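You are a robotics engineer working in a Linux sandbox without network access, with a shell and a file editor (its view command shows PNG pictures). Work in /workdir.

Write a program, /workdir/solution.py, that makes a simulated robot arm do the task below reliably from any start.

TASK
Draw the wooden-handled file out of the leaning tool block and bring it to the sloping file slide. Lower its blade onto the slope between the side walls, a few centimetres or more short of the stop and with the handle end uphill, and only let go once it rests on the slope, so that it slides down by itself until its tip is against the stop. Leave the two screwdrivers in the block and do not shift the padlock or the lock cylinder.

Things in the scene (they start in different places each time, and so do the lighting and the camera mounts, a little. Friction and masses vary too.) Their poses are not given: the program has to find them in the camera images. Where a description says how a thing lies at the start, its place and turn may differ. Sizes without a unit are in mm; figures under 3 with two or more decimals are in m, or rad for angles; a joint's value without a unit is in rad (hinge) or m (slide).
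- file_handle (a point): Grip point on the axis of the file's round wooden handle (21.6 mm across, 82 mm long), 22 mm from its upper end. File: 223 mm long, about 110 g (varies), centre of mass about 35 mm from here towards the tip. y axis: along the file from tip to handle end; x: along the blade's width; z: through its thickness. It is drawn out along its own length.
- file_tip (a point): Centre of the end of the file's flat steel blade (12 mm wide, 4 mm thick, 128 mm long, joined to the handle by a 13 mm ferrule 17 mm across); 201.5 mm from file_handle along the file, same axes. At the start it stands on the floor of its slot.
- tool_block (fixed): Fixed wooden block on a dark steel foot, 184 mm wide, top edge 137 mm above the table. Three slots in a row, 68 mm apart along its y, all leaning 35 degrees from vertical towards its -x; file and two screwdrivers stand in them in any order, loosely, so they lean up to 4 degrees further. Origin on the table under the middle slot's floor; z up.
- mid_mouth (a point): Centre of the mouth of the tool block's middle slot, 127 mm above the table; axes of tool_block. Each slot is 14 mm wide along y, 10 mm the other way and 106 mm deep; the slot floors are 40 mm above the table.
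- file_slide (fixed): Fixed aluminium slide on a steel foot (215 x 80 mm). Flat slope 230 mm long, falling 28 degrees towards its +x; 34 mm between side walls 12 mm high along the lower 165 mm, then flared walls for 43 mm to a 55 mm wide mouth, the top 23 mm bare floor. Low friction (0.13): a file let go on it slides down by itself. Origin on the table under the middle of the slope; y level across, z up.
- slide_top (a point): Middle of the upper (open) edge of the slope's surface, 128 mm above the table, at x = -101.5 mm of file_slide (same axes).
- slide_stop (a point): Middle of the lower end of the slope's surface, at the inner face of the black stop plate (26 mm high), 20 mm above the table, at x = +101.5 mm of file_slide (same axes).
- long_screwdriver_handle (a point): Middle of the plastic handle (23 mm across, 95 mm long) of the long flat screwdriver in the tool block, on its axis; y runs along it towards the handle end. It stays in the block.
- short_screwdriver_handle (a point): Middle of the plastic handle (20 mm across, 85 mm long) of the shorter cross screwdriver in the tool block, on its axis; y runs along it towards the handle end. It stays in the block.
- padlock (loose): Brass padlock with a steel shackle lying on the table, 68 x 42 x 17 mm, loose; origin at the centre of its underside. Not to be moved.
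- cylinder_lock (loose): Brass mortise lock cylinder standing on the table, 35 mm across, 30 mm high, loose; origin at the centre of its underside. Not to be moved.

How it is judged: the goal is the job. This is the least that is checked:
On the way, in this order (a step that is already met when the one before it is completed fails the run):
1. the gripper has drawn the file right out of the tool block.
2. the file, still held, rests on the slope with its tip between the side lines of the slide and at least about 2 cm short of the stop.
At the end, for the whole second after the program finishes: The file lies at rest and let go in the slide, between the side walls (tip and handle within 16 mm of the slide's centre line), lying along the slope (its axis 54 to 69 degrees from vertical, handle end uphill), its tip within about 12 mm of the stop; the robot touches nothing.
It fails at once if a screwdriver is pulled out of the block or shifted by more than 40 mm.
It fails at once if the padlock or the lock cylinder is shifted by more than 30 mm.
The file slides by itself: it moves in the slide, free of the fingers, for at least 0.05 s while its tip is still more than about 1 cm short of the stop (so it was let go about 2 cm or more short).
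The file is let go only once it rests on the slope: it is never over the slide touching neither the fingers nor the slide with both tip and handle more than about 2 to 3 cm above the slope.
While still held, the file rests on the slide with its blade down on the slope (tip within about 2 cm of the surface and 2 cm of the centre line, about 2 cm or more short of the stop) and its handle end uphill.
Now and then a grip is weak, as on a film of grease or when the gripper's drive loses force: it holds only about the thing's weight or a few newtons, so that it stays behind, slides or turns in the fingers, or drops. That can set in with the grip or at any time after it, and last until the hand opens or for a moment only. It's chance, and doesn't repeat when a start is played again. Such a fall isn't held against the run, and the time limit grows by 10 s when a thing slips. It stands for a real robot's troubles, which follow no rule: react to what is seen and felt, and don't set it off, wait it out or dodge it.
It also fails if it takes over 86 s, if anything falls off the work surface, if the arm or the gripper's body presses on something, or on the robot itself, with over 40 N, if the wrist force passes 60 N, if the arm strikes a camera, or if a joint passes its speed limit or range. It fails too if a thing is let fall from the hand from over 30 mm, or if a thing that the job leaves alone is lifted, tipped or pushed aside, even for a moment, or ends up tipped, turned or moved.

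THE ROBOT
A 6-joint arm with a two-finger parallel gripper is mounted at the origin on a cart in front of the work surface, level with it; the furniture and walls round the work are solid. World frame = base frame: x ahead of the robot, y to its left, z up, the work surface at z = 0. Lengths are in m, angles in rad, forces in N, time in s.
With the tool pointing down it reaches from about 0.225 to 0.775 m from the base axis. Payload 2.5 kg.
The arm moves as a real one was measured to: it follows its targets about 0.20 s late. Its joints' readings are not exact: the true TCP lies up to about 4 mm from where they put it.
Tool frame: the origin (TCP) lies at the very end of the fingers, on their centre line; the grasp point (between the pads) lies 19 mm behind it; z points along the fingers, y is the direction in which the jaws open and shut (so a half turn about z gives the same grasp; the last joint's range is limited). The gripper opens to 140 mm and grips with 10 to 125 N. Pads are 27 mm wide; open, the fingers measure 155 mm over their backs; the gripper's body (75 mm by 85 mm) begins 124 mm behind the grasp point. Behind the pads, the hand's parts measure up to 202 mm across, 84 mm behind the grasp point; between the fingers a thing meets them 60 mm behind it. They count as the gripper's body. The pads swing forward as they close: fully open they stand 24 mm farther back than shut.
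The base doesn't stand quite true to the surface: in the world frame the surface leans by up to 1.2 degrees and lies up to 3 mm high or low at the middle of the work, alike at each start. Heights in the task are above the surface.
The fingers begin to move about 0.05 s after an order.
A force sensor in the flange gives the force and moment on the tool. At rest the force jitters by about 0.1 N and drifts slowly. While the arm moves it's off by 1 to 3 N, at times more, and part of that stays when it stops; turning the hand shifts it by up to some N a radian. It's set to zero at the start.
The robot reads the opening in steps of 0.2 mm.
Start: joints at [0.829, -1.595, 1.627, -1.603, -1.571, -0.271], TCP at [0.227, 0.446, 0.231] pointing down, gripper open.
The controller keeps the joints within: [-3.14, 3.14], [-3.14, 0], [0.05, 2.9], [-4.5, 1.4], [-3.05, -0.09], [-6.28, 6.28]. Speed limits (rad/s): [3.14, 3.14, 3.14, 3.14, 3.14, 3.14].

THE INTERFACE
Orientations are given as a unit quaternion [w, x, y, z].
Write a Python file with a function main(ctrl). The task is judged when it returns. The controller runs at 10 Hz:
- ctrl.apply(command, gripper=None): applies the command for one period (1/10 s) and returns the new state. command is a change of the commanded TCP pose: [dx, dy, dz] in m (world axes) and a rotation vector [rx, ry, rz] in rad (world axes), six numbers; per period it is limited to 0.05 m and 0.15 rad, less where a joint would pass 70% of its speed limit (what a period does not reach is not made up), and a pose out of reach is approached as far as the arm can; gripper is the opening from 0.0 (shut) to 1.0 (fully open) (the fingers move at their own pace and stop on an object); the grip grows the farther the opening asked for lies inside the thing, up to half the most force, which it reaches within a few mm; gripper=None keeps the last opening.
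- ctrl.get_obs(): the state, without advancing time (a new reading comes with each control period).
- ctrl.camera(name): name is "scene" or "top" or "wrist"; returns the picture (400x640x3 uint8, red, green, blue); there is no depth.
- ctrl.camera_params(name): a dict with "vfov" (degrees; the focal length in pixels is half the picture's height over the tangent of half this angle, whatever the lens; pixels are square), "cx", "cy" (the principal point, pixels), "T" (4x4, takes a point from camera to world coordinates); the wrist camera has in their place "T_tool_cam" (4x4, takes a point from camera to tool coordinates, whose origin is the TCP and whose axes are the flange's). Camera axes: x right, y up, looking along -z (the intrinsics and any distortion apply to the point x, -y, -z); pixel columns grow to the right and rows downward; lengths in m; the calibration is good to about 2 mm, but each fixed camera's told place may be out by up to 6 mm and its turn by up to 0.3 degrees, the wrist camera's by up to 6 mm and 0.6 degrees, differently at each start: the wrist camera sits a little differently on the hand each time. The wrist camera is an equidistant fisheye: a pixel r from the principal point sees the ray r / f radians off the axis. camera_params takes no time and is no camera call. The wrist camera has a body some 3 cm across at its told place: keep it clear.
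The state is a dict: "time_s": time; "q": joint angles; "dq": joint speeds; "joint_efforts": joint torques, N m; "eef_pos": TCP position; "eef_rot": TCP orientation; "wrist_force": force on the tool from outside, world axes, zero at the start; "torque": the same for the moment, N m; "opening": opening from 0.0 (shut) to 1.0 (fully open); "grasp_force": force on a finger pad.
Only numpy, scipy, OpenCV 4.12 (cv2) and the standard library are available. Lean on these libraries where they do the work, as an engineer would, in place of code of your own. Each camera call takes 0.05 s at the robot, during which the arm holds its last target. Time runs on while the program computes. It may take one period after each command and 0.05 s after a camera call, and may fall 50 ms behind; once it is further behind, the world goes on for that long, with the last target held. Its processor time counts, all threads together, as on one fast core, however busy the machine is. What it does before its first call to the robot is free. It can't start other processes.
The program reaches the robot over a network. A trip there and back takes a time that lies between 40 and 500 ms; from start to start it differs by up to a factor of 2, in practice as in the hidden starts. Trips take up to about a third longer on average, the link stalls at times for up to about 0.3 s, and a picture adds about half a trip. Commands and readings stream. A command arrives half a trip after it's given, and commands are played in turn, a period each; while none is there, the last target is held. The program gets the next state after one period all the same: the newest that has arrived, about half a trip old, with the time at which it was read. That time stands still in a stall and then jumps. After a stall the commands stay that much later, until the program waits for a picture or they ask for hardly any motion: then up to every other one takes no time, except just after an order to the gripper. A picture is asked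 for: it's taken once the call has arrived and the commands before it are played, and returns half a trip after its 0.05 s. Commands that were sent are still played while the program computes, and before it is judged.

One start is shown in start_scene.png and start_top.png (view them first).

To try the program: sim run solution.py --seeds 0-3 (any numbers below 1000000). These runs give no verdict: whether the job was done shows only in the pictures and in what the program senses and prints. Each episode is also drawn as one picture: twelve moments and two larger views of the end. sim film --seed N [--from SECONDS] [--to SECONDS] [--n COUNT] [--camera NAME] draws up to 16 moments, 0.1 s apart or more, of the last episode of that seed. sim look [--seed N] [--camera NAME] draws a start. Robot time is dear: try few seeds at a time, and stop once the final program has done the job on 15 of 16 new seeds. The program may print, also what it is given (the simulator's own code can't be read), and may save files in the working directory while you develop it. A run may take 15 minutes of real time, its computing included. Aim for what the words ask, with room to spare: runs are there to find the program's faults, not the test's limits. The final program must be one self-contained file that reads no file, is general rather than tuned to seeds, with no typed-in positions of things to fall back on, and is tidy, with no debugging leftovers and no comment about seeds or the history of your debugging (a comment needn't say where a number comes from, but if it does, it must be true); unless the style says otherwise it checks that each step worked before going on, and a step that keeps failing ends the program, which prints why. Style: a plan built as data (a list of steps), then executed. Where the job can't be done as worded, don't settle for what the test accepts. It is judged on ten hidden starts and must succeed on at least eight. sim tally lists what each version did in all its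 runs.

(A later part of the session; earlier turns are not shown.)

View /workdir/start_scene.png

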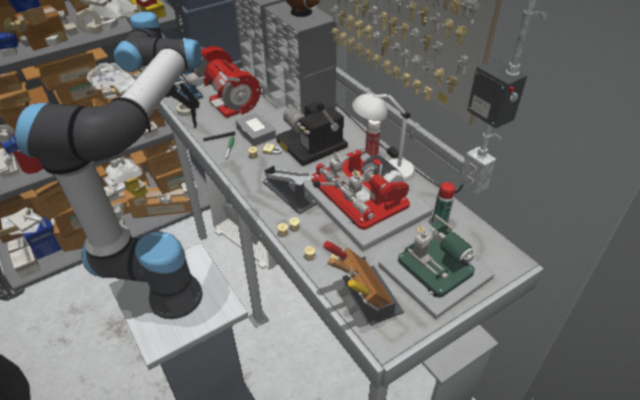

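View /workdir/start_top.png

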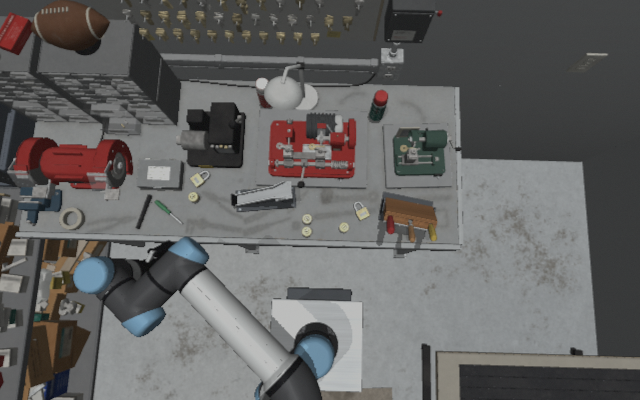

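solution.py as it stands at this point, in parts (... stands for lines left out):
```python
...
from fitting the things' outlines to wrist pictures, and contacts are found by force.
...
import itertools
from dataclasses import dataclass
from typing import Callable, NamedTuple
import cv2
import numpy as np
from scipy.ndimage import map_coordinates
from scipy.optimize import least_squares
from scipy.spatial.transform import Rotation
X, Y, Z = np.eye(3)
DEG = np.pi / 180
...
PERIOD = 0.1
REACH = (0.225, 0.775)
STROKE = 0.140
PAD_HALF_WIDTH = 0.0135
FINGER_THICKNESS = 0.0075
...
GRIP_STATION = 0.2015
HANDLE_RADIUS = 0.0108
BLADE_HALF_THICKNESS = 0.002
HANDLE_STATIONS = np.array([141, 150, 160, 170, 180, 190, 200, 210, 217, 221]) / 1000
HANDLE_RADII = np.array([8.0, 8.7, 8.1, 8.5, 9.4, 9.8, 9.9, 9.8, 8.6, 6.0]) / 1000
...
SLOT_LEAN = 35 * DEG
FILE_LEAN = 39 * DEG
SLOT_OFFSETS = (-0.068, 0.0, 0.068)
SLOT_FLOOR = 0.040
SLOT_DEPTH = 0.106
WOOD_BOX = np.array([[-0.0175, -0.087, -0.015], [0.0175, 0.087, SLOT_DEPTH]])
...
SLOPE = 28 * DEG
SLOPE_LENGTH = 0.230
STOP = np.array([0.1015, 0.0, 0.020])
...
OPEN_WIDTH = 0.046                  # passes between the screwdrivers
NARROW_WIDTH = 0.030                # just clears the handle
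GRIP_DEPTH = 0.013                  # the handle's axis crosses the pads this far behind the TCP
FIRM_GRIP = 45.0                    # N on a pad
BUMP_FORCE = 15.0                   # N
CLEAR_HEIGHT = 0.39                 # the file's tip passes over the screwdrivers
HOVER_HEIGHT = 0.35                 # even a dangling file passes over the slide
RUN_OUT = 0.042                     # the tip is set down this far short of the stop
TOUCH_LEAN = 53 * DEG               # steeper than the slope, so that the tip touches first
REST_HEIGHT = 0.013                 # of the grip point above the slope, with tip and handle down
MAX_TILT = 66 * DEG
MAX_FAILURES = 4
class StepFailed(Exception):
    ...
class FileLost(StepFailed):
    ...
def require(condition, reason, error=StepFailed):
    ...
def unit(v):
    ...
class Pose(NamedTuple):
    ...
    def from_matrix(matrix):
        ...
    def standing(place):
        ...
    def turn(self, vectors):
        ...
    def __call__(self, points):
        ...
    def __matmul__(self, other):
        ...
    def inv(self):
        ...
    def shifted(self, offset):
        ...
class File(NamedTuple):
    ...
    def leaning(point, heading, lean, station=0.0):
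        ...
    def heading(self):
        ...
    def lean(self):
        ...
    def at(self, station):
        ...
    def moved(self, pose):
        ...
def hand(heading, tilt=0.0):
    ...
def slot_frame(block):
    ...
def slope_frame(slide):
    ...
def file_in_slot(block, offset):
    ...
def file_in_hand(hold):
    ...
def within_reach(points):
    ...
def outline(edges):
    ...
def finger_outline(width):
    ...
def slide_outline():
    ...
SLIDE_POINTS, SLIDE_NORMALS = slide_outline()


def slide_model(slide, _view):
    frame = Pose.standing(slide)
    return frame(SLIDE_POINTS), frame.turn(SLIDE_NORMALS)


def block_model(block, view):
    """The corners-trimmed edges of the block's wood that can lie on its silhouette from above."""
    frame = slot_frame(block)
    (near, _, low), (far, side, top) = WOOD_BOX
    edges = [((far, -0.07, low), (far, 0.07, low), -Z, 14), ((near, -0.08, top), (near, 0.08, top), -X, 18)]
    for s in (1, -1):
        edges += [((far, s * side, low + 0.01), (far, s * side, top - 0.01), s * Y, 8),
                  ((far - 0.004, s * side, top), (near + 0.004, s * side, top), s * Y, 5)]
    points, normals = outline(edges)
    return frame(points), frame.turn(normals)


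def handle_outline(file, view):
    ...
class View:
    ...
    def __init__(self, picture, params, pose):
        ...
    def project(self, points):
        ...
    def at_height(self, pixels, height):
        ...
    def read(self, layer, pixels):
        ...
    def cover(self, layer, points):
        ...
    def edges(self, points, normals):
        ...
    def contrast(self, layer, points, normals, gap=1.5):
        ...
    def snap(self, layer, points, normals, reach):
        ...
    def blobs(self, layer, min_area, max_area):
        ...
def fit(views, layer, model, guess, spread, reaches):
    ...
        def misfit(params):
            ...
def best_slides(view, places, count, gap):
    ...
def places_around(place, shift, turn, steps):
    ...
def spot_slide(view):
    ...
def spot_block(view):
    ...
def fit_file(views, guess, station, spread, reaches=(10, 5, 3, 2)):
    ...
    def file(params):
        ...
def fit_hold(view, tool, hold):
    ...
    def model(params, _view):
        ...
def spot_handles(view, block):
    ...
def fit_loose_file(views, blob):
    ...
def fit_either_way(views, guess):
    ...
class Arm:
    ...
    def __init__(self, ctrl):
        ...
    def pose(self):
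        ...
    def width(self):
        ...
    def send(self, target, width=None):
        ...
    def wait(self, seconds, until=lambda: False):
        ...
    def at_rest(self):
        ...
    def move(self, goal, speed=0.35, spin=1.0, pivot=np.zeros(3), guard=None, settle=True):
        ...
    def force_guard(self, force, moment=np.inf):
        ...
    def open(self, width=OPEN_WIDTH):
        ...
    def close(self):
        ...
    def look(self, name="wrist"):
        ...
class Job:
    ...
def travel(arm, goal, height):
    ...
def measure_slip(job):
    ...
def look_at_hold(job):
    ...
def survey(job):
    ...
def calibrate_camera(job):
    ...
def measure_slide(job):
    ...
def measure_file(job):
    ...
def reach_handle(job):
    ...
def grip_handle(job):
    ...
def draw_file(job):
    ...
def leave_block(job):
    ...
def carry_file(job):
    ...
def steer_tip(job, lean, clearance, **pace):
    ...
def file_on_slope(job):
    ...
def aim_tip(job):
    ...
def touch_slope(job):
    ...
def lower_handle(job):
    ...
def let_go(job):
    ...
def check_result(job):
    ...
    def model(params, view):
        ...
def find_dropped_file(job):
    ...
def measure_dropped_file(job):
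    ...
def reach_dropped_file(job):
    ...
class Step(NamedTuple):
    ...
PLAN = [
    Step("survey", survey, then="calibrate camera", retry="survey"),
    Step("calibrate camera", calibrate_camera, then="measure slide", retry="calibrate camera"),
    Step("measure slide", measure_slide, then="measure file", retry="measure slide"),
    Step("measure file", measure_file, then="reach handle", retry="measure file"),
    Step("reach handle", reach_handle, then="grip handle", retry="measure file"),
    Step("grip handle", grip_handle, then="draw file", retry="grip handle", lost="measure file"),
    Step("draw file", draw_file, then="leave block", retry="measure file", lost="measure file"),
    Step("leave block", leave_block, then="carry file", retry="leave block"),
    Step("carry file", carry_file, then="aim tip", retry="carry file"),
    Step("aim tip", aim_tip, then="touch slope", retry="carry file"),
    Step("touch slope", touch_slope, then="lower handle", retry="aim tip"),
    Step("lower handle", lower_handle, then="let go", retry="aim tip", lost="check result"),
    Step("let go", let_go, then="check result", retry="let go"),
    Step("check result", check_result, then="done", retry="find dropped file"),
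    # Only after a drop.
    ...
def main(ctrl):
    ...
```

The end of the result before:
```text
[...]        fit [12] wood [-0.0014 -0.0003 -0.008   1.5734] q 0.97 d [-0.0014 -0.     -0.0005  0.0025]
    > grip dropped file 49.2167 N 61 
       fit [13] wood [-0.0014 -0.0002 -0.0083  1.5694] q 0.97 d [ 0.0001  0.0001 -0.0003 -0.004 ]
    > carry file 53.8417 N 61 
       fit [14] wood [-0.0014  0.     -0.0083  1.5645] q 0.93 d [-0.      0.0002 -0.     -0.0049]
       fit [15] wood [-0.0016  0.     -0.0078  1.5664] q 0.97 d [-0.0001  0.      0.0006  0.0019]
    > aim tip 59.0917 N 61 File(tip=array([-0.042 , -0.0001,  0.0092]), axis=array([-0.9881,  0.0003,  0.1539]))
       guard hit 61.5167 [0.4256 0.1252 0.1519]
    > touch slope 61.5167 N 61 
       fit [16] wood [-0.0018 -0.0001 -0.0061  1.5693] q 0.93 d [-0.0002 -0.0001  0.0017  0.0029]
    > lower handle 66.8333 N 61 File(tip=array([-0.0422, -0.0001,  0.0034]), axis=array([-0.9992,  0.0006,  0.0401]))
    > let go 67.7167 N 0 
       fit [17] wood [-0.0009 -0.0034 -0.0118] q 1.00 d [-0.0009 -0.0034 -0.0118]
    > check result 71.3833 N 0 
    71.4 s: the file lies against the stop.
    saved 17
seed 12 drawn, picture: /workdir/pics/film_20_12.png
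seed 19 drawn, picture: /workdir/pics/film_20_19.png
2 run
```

```bash
cd /workdir; sed -n '1,70p;/^# -* motion/,$p' solution.py; awk 'length>120' solution.py; grep -n "print" solution.py
```

```text
"""Draw the file out of the tool block, lay it on the slide and let it run to the stop.

The top camera gives the rough places of the block and the slide. Everything finer comes
from fitting the things' outlines to wrist pictures, and contacts are found by force.
The job itself is the list PLAN at the end of the file.
"""
import itertools
from dataclasses import dataclass
from typing import Callable, NamedTuple

import cv2
import numpy as np
from scipy.ndimage import map_coordinates
from scipy.optimize import least_squares
from scipy.spatial.transform import Rotation

X, Y, Z = np.eye(3)
DEG = np.pi / 180

# Robot (m, s).
PERIOD = 0.1
REACH = (0.225, 0.775)
STROKE = 0.140
PAD_HALF_WIDTH = 0.0135
FINGER_THICKNESS = 0.0075

# File. Stations are distances from the tip along the axis.
GRIP_STATION = 0.2015
HANDLE_RADIUS = 0.0108
BLADE_HALF_THICKNESS = 0.002
HANDLE_STATIONS = np.array([141, 150, 160, 170, 180, 190, 200, 210, 217, 221]) / 1000
HANDLE_RADII = np.array([8.0, 8.7, 8.1, 8.5, 9.4, 9.8, 9.9, 9.8, 8.6, 6.0]) / 1000

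# Tool block. The wood is a box in the slot frame: origin on the middle slot's floor, z up the slot.
SLOT_LEAN = 35 * DEG
FILE_LEAN = 39 * DEG
SLOT_OFFSETS = (-0.068, 0.0, 0.068)
SLOT_FLOOR = 0.040
SLOT_DEPTH = 0.106
WOOD_BOX = np.array([[-0.0175, -0.087, -0.015], [0.0175, 0.087, SLOT_DEPTH]])

# Slide. Slope frame: origin at the stop, x down the slope, z square to it.
SLOPE = 28 * DEG
SLOPE_LENGTH = 0.230
STOP = np.array([0.1015, 0.0, 0.020])

# Choices.
OPEN_WIDTH = 0.046                  # passes between the screwdrivers
NARROW_WIDTH = 0.030                # just clears the handle
GRIP_DEPTH = 0.013                  # the handle's axis crosses the pads this far behind the TCP
FIRM_GRIP = 45.0                    # N on a pad
BUMP_FORCE = 15.0                   # N
CLEAR_HEIGHT = 0.39                 # the file's tip passes over the screwdrivers
HOVER_HEIGHT = 0.35                 # even a dangling file passes over the slide
RUN_OUT = 0.042                     # the tip is set down this far short of the stop
TOUCH_LEAN = 53 * DEG               # steeper than the slope, so that the tip touches first
REST_HEIGHT = 0.013                 # of the grip point above the slope, with tip and handle down
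MAX_TILT = 66 * DEG
MAX_FAILURES = 4


class StepFailed(Exception):
    """A step's check did not pass."""


class FileLost(StepFailed):
    """The file is not in the hand, nor where it was expected."""


def require(condition, reason, error=StepFailed):
# ---------------------------------------------------------------- motion

class Arm:
    """Smooth, optionally guarded moves of the TCP, and pictures taken at rest."""

    def __init__(self, ctrl):
        self.ctrl = ctrl
        self.state = ctrl.get_obs()
        self.target = self.pose
        self.mount = Pose.from_matrix(ctrl.camera_params("wrist")["T_tool_cam"])
        self.holding = False

    @property
    def pose(self):
        return Pose(Rotation.from_quat(self.state["eef_rot"], scalar_first=True), np.array(self.state["eef_pos"]))

    @property
    def width(self):
        return self.state["opening"] * STROKE

    def send(self, target, width=None):
        change = np.r_[target.pos - self.target.pos, (target.rot * self.target.rot.inv()).as_rotvec()]
        self.state = self.ctrl.apply(change, None if width is None else width / STROKE)
        self.target = target
        if self.holding and self.width < HANDLE_RADIUS:
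            self.holding = False
            raise FileLost("the file has left the fingers")

    def wait(self, seconds, until=lambda: False):
        """Hold the target until the condition is met or the time is up; returns whether it was met."""
        for _ in range(round(seconds / PERIOD)):
            self.send(self.target)
            if until():
                return True
        return False

    def at_rest(self):
        return (np.linalg.norm(self.pose.pos - self.target.pos) < 0.0006
                and (self.pose.rot * self.target.rot.inv()).magnitude() < 0.003
                and np.abs(self.state["dq"]).max() < 0.01)

    def move(self, goal, speed=0.35, spin=1.0, pivot=np.zeros(3), guard=None, settle=True):
        """Move so that the tool-frame point `pivot` goes straight, at the given top speeds.

        If `guard()` comes true, the arm goes back to where that was sensed and True is returned.
        """
        start = self.target
        turn = (goal.rot * start.rot.inv()).as_rotvec()
        first, last = start(pivot), goal(pivot)
        duration = max(np.linalg.norm(last - first) / speed, np.linalg.norm(turn) / spin)
        ramp = int(np.clip(20 * speed, 1, 8))
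        pace = np.convolve(np.ones(int(duration / PERIOD) + 1), np.ones(ramp))
        for share in np.cumsum(pace) / pace.sum():
            rot = Rotation.from_rotvec(share * turn) * start.rot
            self.send(Pose(rot, first + share * (last - first) - rot.apply(pivot)))
            if guard and guard():
                break
        else:
            if settle:
                self.wait(2.0, lambda: self.at_rest() or (guard and guard()))
            if not (guard and guard()):
                if settle and np.linalg.norm(self.pose.pos - goal.pos) > 0.008:
                    self.target = self.pose
                    raise StepFailed("the arm does not get where it was sent")
                return False
        self.move(self.pose, speed=0.1)
        return True

    def force_guard(self, force, moment=np.inf):
        """A test that the wrist's load has changed by this much from now on."""
        zero = self.state
        return lambda: (np.linalg.norm(self.state["wrist_force"] - zero["wrist_force"]) > force
                        or np.linalg.norm(self.state["torque"] - zero["torque"]) > moment)

    def open(self, width=OPEN_WIDTH):
        self.holding = False
        self.send(self.target, width)
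        require(self.wait(3.0, lambda: abs(self.width - width) < 0.001), "the fingers do not open")

    def close(self):
        self.send(self.target, 0.0)
        self.wait(2.0, lambda: self.width < 2.2 * HANDLE_RADIUS)
        self.wait(0.4)

    def look(self, name="wrist"):
        picture, params = self.ctrl.camera(name), self.ctrl.camera_params(name)
        self.send(self.target)
        return View(picture, params, self.pose @ self.mount if name == "wrist" else Pose.from_matrix(params["T"]))


# ---------------------------------------------------------------- steps

@dataclass
class Job:
    """The robot and what it has found out so far."""
    arm: Arm
    block: np.ndarray = None        # (x, y, z, yaw)
    slide: np.ndarray = None        # (x, y, z, yaw)
    file: File = None               # in the world, while it is not held
    hold: np.ndarray = None         # see file_in_hand
    grasp: Pose = None              # the tool's pose for taking the file
    pickups: int = 0                # tries at a dropped file


def travel(arm, goal, height):
    """Go to `goal` without passing below `height` on the way."""
    for pose in (arm.target, goal):
        if pose.pos[2] < height - 0.005:
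            arm.move(pose.shifted((height - pose.pos[2]) * Z), settle=False)
    arm.move(goal)


def measure_slip(job):
    """Update the file's seat in the fingers; returns how far its tip has moved there (infinite if unseen)."""
    view = job.arm.look()
    hold, quality = fit_hold(view, job.arm.pose, job.hold)
    if quality < 0.65:
        return np.inf
    slip = np.linalg.norm(file_in_hand(hold).tip - file_in_hand(job.hold).tip)
    job.hold = hold
    return slip


def look_at_hold(job):
    require(np.isfinite(measure_slip(job)), "the handle cannot be made out between the fingers")


def survey(job):
    job.arm.send(job.arm.target, OPEN_WIDTH)
    view = job.arm.look("top")
    job.block, job.slide = spot_block(view), spot_slide(view)


def calibrate_camera(job):
    """Shift the wrist camera's told place until the fingertips appear where they are."""
    arm = job.arm
    arm.open()
    view, tool = arm.look(), arm.pose
    points, normals = finger_outline(arm.width)
    shift, quality = fit([view], "light", lambda shift, _: (tool(points - shift), tool.turn(normals)),
                         np.zeros(3), [0.005, 0.005, 0.003], (14, 6, 2))
    require(quality > 0.7 and np.linalg.norm(shift) < 0.014, "the fingertips are not clear in the wrist picture")
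    arm.mount = arm.mount.shifted(shift)


def measure_slide(job):
    frame, views = Pose.standing(job.slide), []
    for spot, tilt in (([-0.04, 0, 0.25], 0), ([-0.14, 0, 0.22], 18 * DEG)):
        job.arm.move(Pose(hand(job.slide[3], tilt), frame(np.array(spot))))
        views.append(job.arm.look())
    (guess,), _ = best_slides(views[0], places_around(job.slide, 0.018, 4 * DEG, 13), 1, gap=2.5)
    slide, quality = fit(views, "light", slide_model, guess, [0.005, 0.005, 0.004, 2 * DEG], (5, 3, 2))
    require(quality > 0.5 and abs(slide[2]) < 0.015, "the slide's outline does not fit the wrist pictures")
    job.slide = slide


def measure_file(job):
    """Find the file's slot from above the block, then its exact pose from just above the handle."""
    arm = job.arm
    arm.open()
    travel(arm, Pose(hand(job.block[3]), Pose.standing(job.block)(np.array([-0.11, 0, 0.30]))), 0.30)
    overview = arm.look()
    block, quality = fit([overview], "wood", block_model, job.block, [0.01, 0.01, 0.003, 4 * DEG], (20, 8, 4, 2))
    require(quality > 0.5, "the block's outline does not fit the wrist picture")
    job.block = block
    files = [file_in_slot(block, offset) for offset in SLOT_OFFSETS]
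    covers = [overview.cover("wood", file.at(HANDLE_STATIONS[2:-2])) for file in files]
    require(max(covers) > 0.6, "no wooden handle stands in the block", FileLost)
    file = files[np.argmax(covers)]
    arm.move(Pose(hand(block[3]), file.at(GRIP_STATION) + 0.045 * Z))
    file, quality = fit_file([overview, arm.look()], file, 0.0, [0.001, 0.001, 0.004, 1 * DEG, 1 * DEG])
    require(quality > 0.6, "the handle's outline does not fit the wrist pictures")
    job.file = file
    job.grasp = Pose(hand(file.heading), file.at(GRIP_STATION) - GRIP_DEPTH * Z)


def reach_handle(job):
    bumped = job.arm.move(job.grasp, speed=0.05, guard=job.arm.force_guard(6.0))
    require(not bumped, "the fingers met something on the way to the handle")


def grip_handle(job):
    """Close on the handle; if the grip is not firm and plain to see, open again."""
    arm = job.arm
    width = arm.width
    arm.close()
    require(0.015 < arm.width < 0.025, "the fingers did not close on the handle", FileLost)
    held = job.file.moved(arm.pose.inv())
    job.hold = np.r_[held.at(GRIP_STATION), np.arctan2(-held.axis[0], -held.axis[2])]
    seen, force = np.isfinite(measure_slip(job)), arm.state["grasp_force"]
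    if not seen or force < FIRM_GRIP:
        arm.open(width)
        raise StepFailed(f"the grip is weak ({force:.0f} N)" if seen else "no handle shows between the fingers")
    arm.holding = True


def draw_file(job):
    """Pull along the file, checking the grip while the slot would still take the file back."""
    arm = job.arm
    way = File.leaning(np.zeros(3), job.file.heading, (SLOT_LEAN + FILE_LEAN) / 2).axis
    guard = arm.force_guard(2 * BUMP_FORCE)
    jammed = arm.move(job.grasp.shifted(0.075 * way), speed=0.07, guard=guard)
    if not jammed and measure_slip(job) < 0.008 and arm.state["grasp_force"] > FIRM_GRIP:
        jammed = arm.move(job.grasp.shifted((SLOT_DEPTH + 0.030) * way), speed=0.08, guard=guard, settle=False)
        if not jammed:
            return
    drawn = (arm.target(file_in_hand(job.hold).tip) - job.file.tip) @ way
    arm.move(arm.target.shifted(-max(drawn - 0.005, 0) * way), speed=0.05, guard=arm.force_guard(6.0))
    arm.open()
    raise StepFailed("the file jams in its slot" if jammed else "the grip on the file is weak")


def leave_block(job):
    """Lift the file over the screwdrivers and get it away from the bench's edge, pointing at the slide."""
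    arm = job.arm
    between = job.block[:2] + 0.45 * (job.slide[:2] - job.block[:2])
    arm.move(arm.target.shifted((CLEAR_HEIGHT - arm.target.pos[2]) * Z), speed=0.2, settle=False)
    arm.move(Pose(hand(job.slide[3]), np.r_[between, CLEAR_HEIGHT - 0.02]), speed=0.25, spin=1.3, settle=False)


def carry_file(job):
    arm = job.arm
    over_slide = Pose.standing(job.slide)(np.array([-0.06, 0, HOVER_HEIGHT]))
    if arm.target.pos[2] < HOVER_HEIGHT - 0.01:
        arm.move(arm.target.shifted((HOVER_HEIGHT - arm.target.pos[2]) * Z), speed=0.2, settle=False)
    arm.move(Pose(hand(job.slide[3]), over_slide), speed=0.25)
    look_at_hold(job)


def steer_tip(job, lean, clearance, **pace):
    """Bring the tip to `clearance` above its landing spot while turning the file about it to `lean`."""
    tip = file_in_hand(job.hold).tip
    spot = slope_frame(job.slide)(np.array([-RUN_OUT, 0, BLADE_HALF_THICKNESS + clearance]))
    rot = hand(job.slide[3], min(lean - job.hold[3], MAX_TILT))
    return job.arm.move(Pose(rot, spot - rot.apply(tip)), pivot=tip, **pace)


def file_on_slope(job):
    """The held file in the slope's frame."""
    return file_in_hand(job.hold).moved(slope_frame(job.slide).inv() @ job.arm.pose)


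def aim_tip(job):
    """Go down with the hand upright and only then tilt, so that a file that dangles is laid out too."""
    arm = job.arm
    for lean, clearance in ((job.hold[3], 0.020), (TOUCH_LEAN, 0.007)):
        bumped = steer_tip(job, min(lean, TOUCH_LEAN), clearance, speed=0.15, spin=0.35,
                           guard=arm.force_guard(BUMP_FORCE))
        require(not bumped, "something is in the way above the slide")
        look_at_hold(job)
    tip = file_on_slope(job).tip
    require(tip[0] < -0.028 and abs(tip[1]) < 0.008, "the tip is not over its landing spot")


def touch_slope(job):
    """Lower the file until the tip's touch is felt, or a slack grip is seen to give way to it."""
    arm = job.arm
    down = slope_frame(job.slide).turn((REST_HEIGHT - file_on_slope(job).at(GRIP_STATION)[2]) * Z)
    felt = arm.move(arm.target.shifted(down), speed=0.006, guard=arm.force_guard(3.0, 0.25))
    require(felt or 0.004 < measure_slip(job) < np.inf, "the tip has not met the slope")


def lower_handle(job):
    """Turn the file about its tip until the handle is down too: a falling handle flips the blade over the stop."""
    arm = job.arm
    slope, lying = slope_frame(job.slide), file_on_slope(job)
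    contact = slope(np.r_[lying.tip[:2], BLADE_HALF_THICKNESS])
    start, guard = arm.target, arm.force_guard(4.0)
    for height, spin in ((REST_HEIGHT + 0.010, 0.06), (REST_HEIGHT, 0.022)):
        angle = max(lying.at(GRIP_STATION)[2] - height, 0) / GRIP_STATION
        turn = Rotation.from_rotvec(slope.turn(-angle * Y))
        goal = Pose(turn * start.rot, contact + turn.apply(start.pos - contact))
        if arm.move(goal, speed=0.01, spin=spin, pivot=start.inv()(contact), guard=guard):
            break
    look_at_hold(job)
    tip = file_on_slope(job).tip
    require(tip[0] < -0.025 and abs(tip[1]) < 0.012 and tip[2] < 0.016, "the blade is not down between the walls")


def let_go(job):
    job.arm.open(NARROW_WIDTH)
    job.arm.wait(0.4)


def check_result(job):
    """Back away, and see that the file lies along the slope with its tip at the stop."""
    slope = slope_frame(job.slide)
    lookout = Pose(hand(job.slide[3], 10 * DEG), Pose.standing(job.slide)(np.array([-0.13, 0, 0.22])))
    travel(job.arm, lookout, 0.20)

    def model(params, view):
        lying = File.leaning([params[0], params[1], HANDLE_RADIUS], params[2], 90 * DEG)
        return handle_outline(lying.moved(slope), view)

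    (along, across, _), quality = fit([job.arm.look()], "wood", model, np.zeros(3), [0.01, 0.008, 3 * DEG], (14, 6, 3))
    require(quality > 0.5 and along > -0.009 and abs(across) < 0.016, "the file has not run to the stop")


def find_dropped_file(job):
    """Look over the bench for the handle, and measure roughly how the file lies."""
    arm = job.arm
    arm.open(NARROW_WIDTH)
    for share in (0.65, 1.0, 0.15):
        area = job.block[:3] + share * (job.slide[:3] - job.block[:3])
        bearing = np.arctan2(area[1], area[0])
        lookout = Pose(hand(bearing, 10 * DEG), area - 0.12 * unit(area) + 0.30 * Z)
        travel(arm, lookout, 0.29)
        first = arm.look()
        for blob in spot_handles(first, job.block):
            towards = (first.at_height(blob.mean(axis=0), 0.05) - area) * [1, 1, 0]
            arm.move(lookout.shifted(0.5 * towards + 0.09 * unit(np.cross(Z, area)) * np.sign(towards[1])))
            job.file, quality = fit_loose_file([first, arm.look()], blob)
            if quality > 0.6:
                slots = [file_in_slot(job.block, offset).at(GRIP_STATION) for offset in SLOT_OFFSETS]
                distance = np.linalg.norm(slots - job.file.at(GRIP_STATION), axis=1).min()
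                require(distance > 0.03, "the file is back in the block")
                return
    raise StepFailed("the file is nowhere to be seen on the bench")


def measure_dropped_file(job):
    """Measure the lying file from close by and choose a place on the handle with room for the fingers."""
    arm = job.arm
    handle, views = job.file.at(GRIP_STATION), []
    over = Pose(hand(job.file.heading), np.r_[handle[:2], max(handle[2] + 0.09, 0.17)])
    for side in (0.045, -0.045):
        arm.move(over.shifted(over.turn(np.array([-0.04, side, 0]))))
        views.append(arm.look())
    file, quality = fit_either_way(views, job.file)
    require(quality > 0.6, "the handle's outline does not fit the wrist pictures")
    rot = hand(file.heading, max(file.lean - 90 * DEG, -30 * DEG))
    footprint = rot.apply(list(itertools.product((-0.016, 0, 0.016), (-0.026, -0.018, 0.018, 0.026), (0.005, -0.01))))
    in_slide = np.linalg.norm(file.tip - slope_frame(job.slide).pos) < 0.04
    stations = [0.214] if in_slide else [GRIP_STATION, 0.19, 0.21, 0.18]
    free = [station for station in stations
            if min(view.cover("brass", file.at(station) + footprint) for view in views) < 0.05]
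    require(free, "a lock lies too close to the handle")
    job.file = file
    job.grasp = Pose(rot, file.at(free[job.pickups % len(free)]) + rot.apply(0.0095 * Z))
    job.pickups += 1


def reach_dropped_file(job):
    """Go down, ever slower, until the fingertips are about on whatever the handle lies on."""
    arm = job.arm
    above = job.grasp.shifted(job.grasp.turn(-0.08 * Z))
    arm.move(above)
    for gap, speed in ((0.032, 0.05), (0.0, 0.009)):
        if arm.move(job.grasp.shifted(job.grasp.turn(-gap * Z)), speed, guard=arm.force_guard(3.0)):
            arm.move(arm.target.shifted(job.grasp.turn(-0.001 * Z)), speed)
            break
    if np.linalg.norm(arm.pose.pos - job.grasp.pos) > 0.011:
        arm.move(above)
        raise StepFailed("the fingers met something on the way to the handle")


# ---------------------------------------------------------------- plan

class Step(NamedTuple):
    """An action and the steps that follow: when it worked, when it failed, and when the file was lost."""
    name: str
    action: Callable[[Job], None]
    then: str
    retry: str
    lost: str = "find dropped file"


PLAN = [
    Step("survey", survey, then="calibrate camera", retry="survey"),
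    Step("calibrate camera", calibrate_camera, then="measure slide", retry="calibrate camera"),
    Step("measure slide", measure_slide, then="measure file", retry="measure slide"),
    Step("measure file", measure_file, then="reach handle", retry="measure file"),
    Step("reach handle", reach_handle, then="grip handle", retry="measure file"),
    Step("grip handle", grip_handle, then="draw file", retry="grip handle", lost="measure file"),
    Step("draw file", draw_file, then="leave block", retry="measure file", lost="measure file"),
    Step("leave block", leave_block, then="carry file", retry="leave block"),
    Step("carry file", carry_file, then="aim tip", retry="carry file"),
    Step("aim tip", aim_tip, then="touch slope", retry="carry file"),
    Step("touch slope", touch_slope, then="lower handle", retry="aim tip"),
    Step("lower handle", lower_handle, then="let go", retry="aim tip", lost="check result"),
    Step("let go", let_go, then="check result", retry="let go"),
    Step("check result", check_result, then="done", retry="find dropped file"),
    # Only after a drop.
    Step("find dropped file", find_dropped_file, then="measure dropped file", retry="measure file"),
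    Step("measure dropped file", measure_dropped_file, then="reach dropped file", retry="find dropped file"),
    Step("reach dropped file", reach_dropped_file, then="grip dropped file", retry="measure dropped file"),
    Step("grip dropped file", grip_handle, then="carry file", retry="grip dropped file"),
]


def main(ctrl):
    job = Job(Arm(ctrl))
    steps = {step.name: step for step in PLAN}
    failures = dict.fromkeys(steps, 0)
    name = PLAN[0].name
    while name != "done":
        step = steps[name]
        try:
            step.action(job)
            name = step.then
        except StepFailed as failure:
            print(f"{job.arm.state['time_s']:.1f} s: '{step.name}' failed: {failure}")
            failures[step.name] += 1
            if failures[step.name] >= MAX_FAILURES:
                print(f"Giving up: '{step.name}' keeps failing.")
                return
            name = step.lost if isinstance(failure, FileLost) else step.retry
    print(f"{job.arm.state['time_s']:.1f} s: the file lies against the stop.")
771:    footprint = rot.apply(list(itertools.product((-0.016, 0, 0.016), (-0.026, -0.018, 0.018, 0.026), (0.005, -0.01))))
775:            if min(view.cover("brass", file.at(station) + footprint) for view in views) < 0.05]
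841:            print(f"{job.arm.state['time_s']:.1f} s: '{step.name}' failed: {failure}")
844:                print(f"Giving up: '{step.name}' keeps failing.")
847:    print(f"{job.arm.state['time_s']:.1f} s: the file lies against the stop.")
```

```bash
cd /workdir; python3 - <<'E'
s=open('solution.py').read()
def rep(a,b):
    global s
    assert s.count(a)==1,a
    s=s.replace(a,b)
rep("BUMP_FORCE = 15.0                   # N","BUMP_FORCE = 20.0                   # N, above what turning the hand does to the sensor\nJAM_FORCE = 30.0                    # N")
rep("arm.force_guard(2 * BUMP_FORCE)","arm.force_guard(JAM_FORCE)")
rep("guard=None, settle=True","guard=lambda: False, settle=True")
rep(s[s.index("            if guard and guard():"):s.index("    def force_guard")],'''            if guard():
                break
        if settle and not guard():
            self.wait(2.0, lambda: self.at_rest() or guard())
        if guard():
            self.move(self.pose, speed=0.1)
            return True
        if settle and np.linalg.norm(self.pose.pos - goal.pos) > 0.008:
            self.target = self.pose
            raise StepFailed("the arm does not get where it was sent")
        return False

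''')
rep("The corners-trimmed edges of the block's wood that can lie on its silhouette from above.","The edges of the block's wood that make its silhouette from above.")
rep("def block_model(block, view):","def block_model(block, _view):")
open('solution.py','w').write(s)
E
grep -c "" solution.py; grep -n "^def \|^class " solution.py | awk '{print $2}' | sort | uniq -d; sim run solution.py --seeds 100-103
```

```text
847
seed 100: ran (44.79 s, 0.06 s of it while the program computed)
  peaks (forces smoothed over 0.04 s; joint_speed as a share of its limit): {'wrist_N': 6.98, 'joint_speed': 0.38}
  printed:
    43.3 s: the file lies against the stop.
seed 101: ran (43.35 s, 0.07 s of it while the program computed)
  peaks (forces smoothed over 0.04 s; joint_speed as a share of its limit): {'wrist_N': 6.92, 'joint_speed': 0.33}
  printed:
    41.8 s: the file lies against the stop.
seed 102: ran (45.4 s, 0.05 s of it while the program computed)
  peaks (forces smoothed over 0.04 s; joint_speed as a share of its limit): {'wrist_N': 8.3, 'joint_speed': 0.36}
  printed:
    43.8 s: the file lies against the stop.
seed 103: ran (45.13 s, 0.07 s of it while the program computed)
  peaks (forces smoothed over 0.04 s; joint_speed as a share of its limit): {'wrist_N': 8.68, 'joint_speed': 0.36}
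  printed:
    17.8 s: 'grip handle' failed: the grip is weak (25 N)
    43.6 s: the file lies against the stop.
seed 100 drawn, picture: /workdir/pics/film_24_100.png
seed 101 drawn, picture: /workdir/pics/film_24_101.png
seed 102 drawn, picture: /workdir/pics/film_24_102.png
seed 103 drawn, picture: /workdir/pics/film_24_103.png
4 run
```

```bash
cd /workdir; sim run solution.py --seeds 104-109 | grep -v drawn
```

```text
seed 104: ran (42.71 s, 0.08 s of it while the program computed)
  peaks (forces smoothed over 0.04 s; joint_speed as a share of its limit): {'wrist_N': 7.34, 'joint_speed': 0.37}
  printed:
    41.2 s: the file lies against the stop.
seed 105: ran (45.13 s, 0.05 s of it while the program computed)
  peaks (forces smoothed over 0.04 s; joint_speed as a share of its limit): {'wrist_N': 9.4, 'joint_speed': 0.39}
  printed:
    43.5 s: the file lies against the stop.
seed 106: ran (46.71 s, 0.08 s of it while the program computed)
  peaks (forces smoothed over 0.04 s; joint_speed as a share of its limit): {'wrist_N': 3.33, 'joint_speed': 0.35}
  printed:
    17.3 s: 'grip handle' failed: the grip is weak (16 N)
    19.1 s: 'grip handle' failed: the grip is weak (14 N)
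    45.1 s: the file lies against the stop.
seed 107: ran (41.89 s, 0.08 s of it while the program computed)
  peaks (forces smoothed over 0.04 s; joint_speed as a share of its limit): {'wrist_N': 7.52, 'joint_speed': 0.32}
  printed:
    40.4 s: the file lies against the stop.
seed 108: ran (43.69 s, 0.06 s of it while the program computed)
  peaks (forces smoothed over 0.04 s; joint_speed as a share of its limit): {'wrist_N': 3.97, 'joint_speed': 0.33}
  printed:
    42.1 s: the file lies against the stop.
seed 109: ran (47.98 s, 0.07 s of it while the program computed)
  peaks (forces smoothed over 0.04 s; joint_speed as a share of its limit): {'wrist_N': 9.45, 'joint_speed': 0.34}
  printed:
    46.3 s: the file lies against the stop.
6 run
```

```bash
cd /workdir; sim run solution.py --seeds 110-115 | grep -v drawn; python3 -c "
import cv2,glob,numpy as np
a=[];b=[]
for s in range(100,116):
    im=cv2.imread(sorted(glob.glob(f'pics/film_*_{s}.png'))[-1])
    w=cv2.resize(im[770:950,255:345],None,fx=2.6,fy=2.6,interpolation=cv2.INTER_CUBIC);cv2.putText(w,str(s),(2,16),0,.6,(0,255,255),2);a.append(w)
    b.append(cv2.resize(im[845:955,860:1060],None,fx=2.34,fy=2.34,interpolation=cv2.INTER_CUBIC))
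cv2.imwrite('m.png',np.vstack([np.hstack(a[:8]),np.hstack(a[8:])]))
cv2.imwrite('m2.png',np.vstack([np.hstack(b[i:i+4]) for i in range(0,16,4)]))"
```

View /workdir/m.png

View /workdir/m2.png

```text
seed 110: ran (42.58 s, 0.07 s of it while the program computed)
  peaks (forces smoothed over 0.04 s; joint_speed as a share of its limit): {'wrist_N': 7.2, 'joint_speed': 0.35}
  printed:
    41.1 s: the file lies against the stop.
seed 111: ran (44.01 s, 0.07 s of it while the program computed)
  peaks (forces smoothed over 0.04 s; joint_speed as a share of its limit): {'wrist_N': 6.08, 'joint_speed': 0.35}
  printed:
    42.5 s: the file lies against the stop.
seed 112: ran (47.18 s, 0.07 s of it while the program computed)
  peaks (forces smoothed over 0.04 s; joint_speed as a share of its limit): {'wrist_N': 7.88, 'joint_speed': 0.36}
  printed:
    45.5 s: the file lies against the stop.
seed 113: ran (42.53 s, 0.07 s of it while the program computed)
  peaks (forces smoothed over 0.04 s; joint_speed as a share of its limit): {'wrist_N': 7.16, 'joint_speed': 0.34}
  printed:
    41.0 s: the file lies against the stop.
seed 114: ran (46.73 s)
  peaks (forces smoothed over 0.04 s; joint_speed as a share of its limit): {'wrist_N': 9.22, 'joint_speed': 0.36}
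  printed:
    45.1 s: the file lies against the stop.
seed 115: ran (45.25 s)
  peaks (forces smoothed over 0.04 s; joint_speed as a share of its limit): {'wrist_N': 3.94, 'joint_speed': 0.28}
  printed:
    43.7 s: the file lies against the stop.
6 run
```

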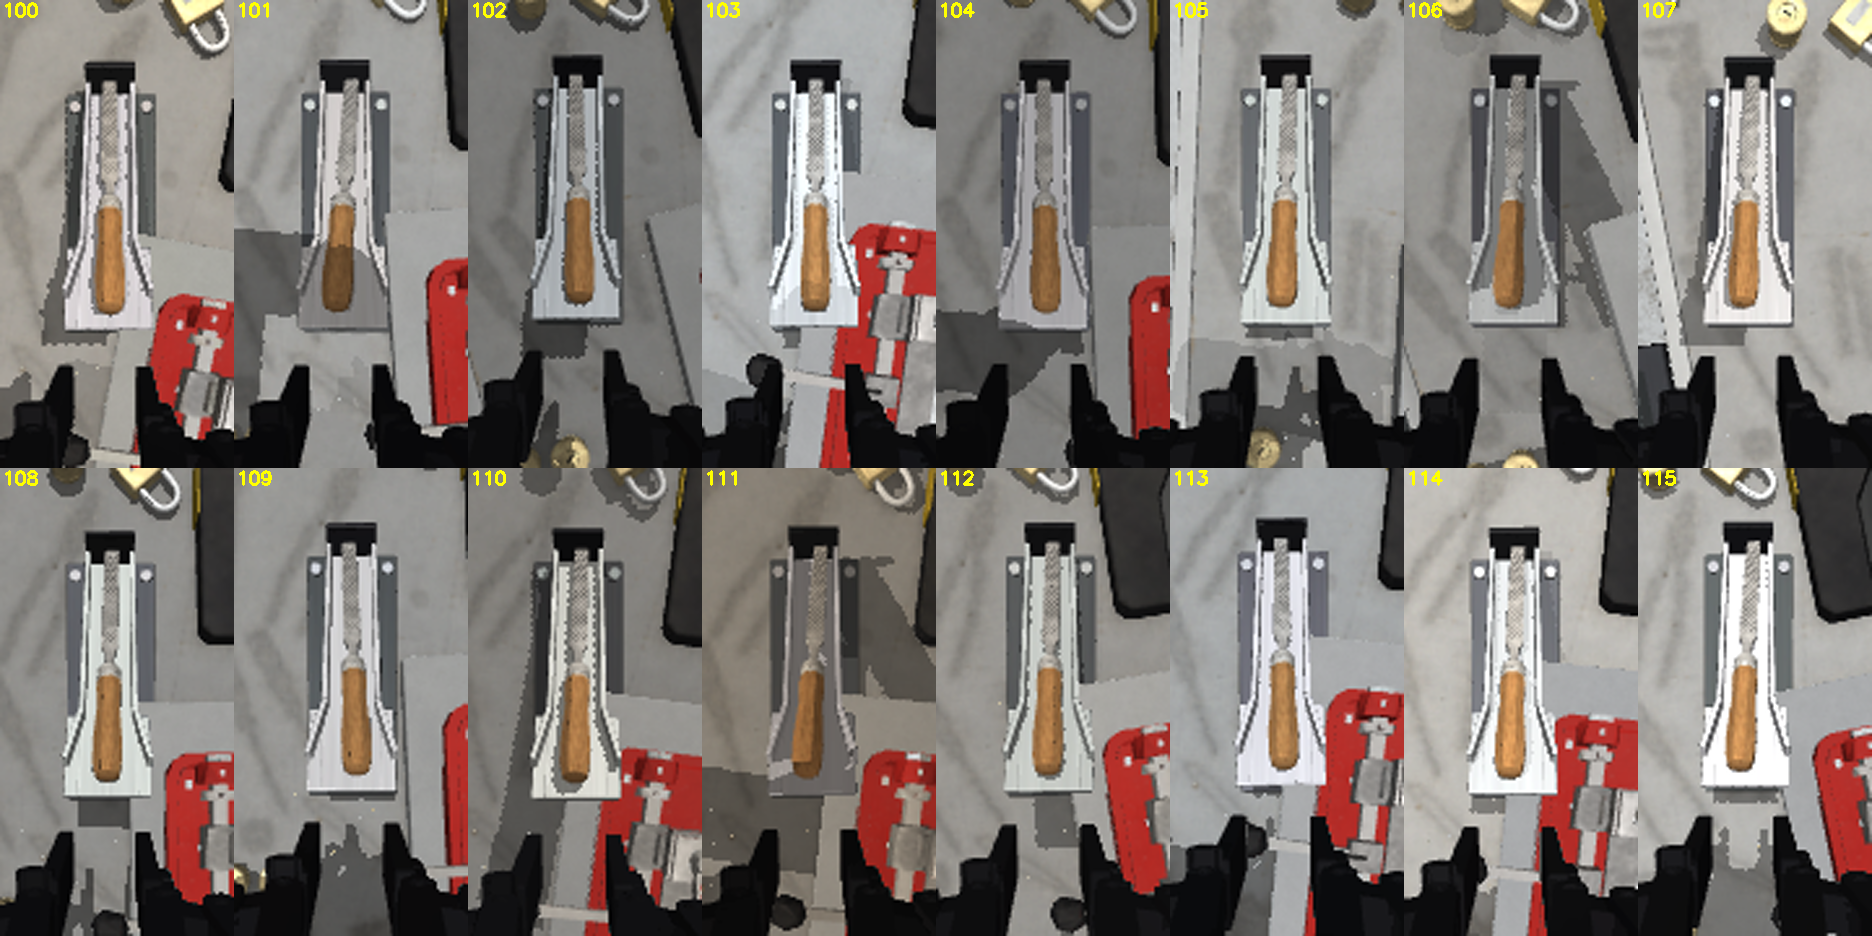

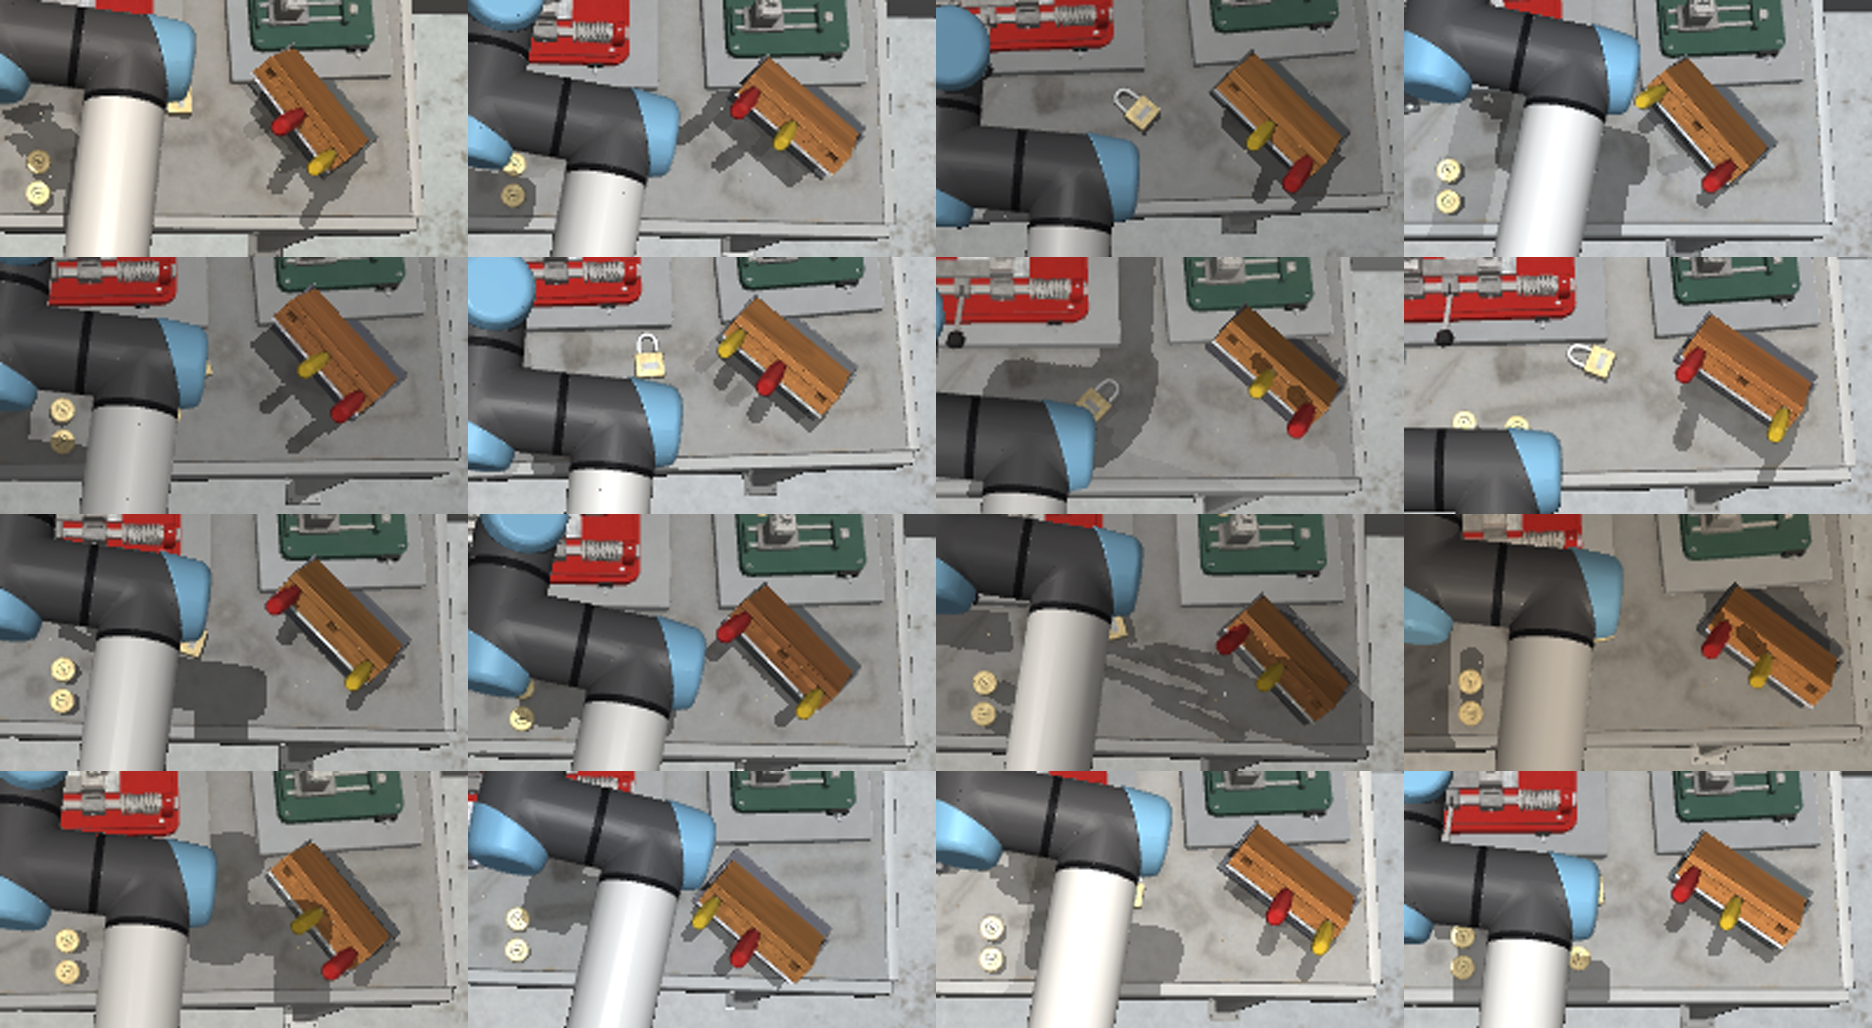

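```bash
cd /workdir; sim tally
```

```text
versions 1-4: 6 runs
version 5, dev.py: 1 runs, on seeds 1; peak wrist force 33 N, highest fall 1 mm, largest shift of a thing to be left alone 0 mm
version 6, dev.py: 1 runs, on seeds 3; peak wrist force 3 N, highest fall 648 mm, largest shift of a thing to be left alone 0 mm
version 7, dev.py: 2 runs, on seeds 3,6; peak wrist force 31 N, highest fall 181 mm, largest shift of a thing to be left alone 18 mm
version 8, dev.py: 1 runs, on seeds 8; peak wrist force 11 N, highest fall 14 mm, largest shift of a thing to be left alone 0 mm
version 9, dev.py: 1 runs, on seeds 23; peak wrist force 12 N, highest fall 2 mm, largest shift of a thing to be left alone 0 mm
version 10, dev.py: 1 runs, on seeds 11; peak wrist force 27 N, highest fall 2 mm, largest shift of a thing to be left alone 0 mm
version 11, dev.py: 1 runs, on seeds 17; peak wrist force 8 N, highest fall 2 mm, largest shift of a thing to be left alone 0 mm
version 12, dev.py: 1 runs, on seeds 9; peak wrist force 3 N, highest fall 0 mm, largest shift of a thing to be left alone 0 mm
version 13, dev.py: 1 runs, on seeds 9; peak wrist force 3 N, highest fall 2 mm, largest shift of a thing to be left alone 0 mm
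version 14, dev.py: 2 runs, on seeds 12,17; peak wrist force 60 N, highest fall 170 mm, largest shift of a thing to be left alone 0 mm
version 15, dev.py: 2 runs, on seeds 12,19; peak wrist force 23 N, highest fall 170 mm, largest shift of a thing to be left alone 0 mm
version 16, solution.py as it stands: 16 runs, on seeds 100-115; peak wrist force 9 N, highest fall 2 mm, largest shift of a thing to be left alone 0 mm
```

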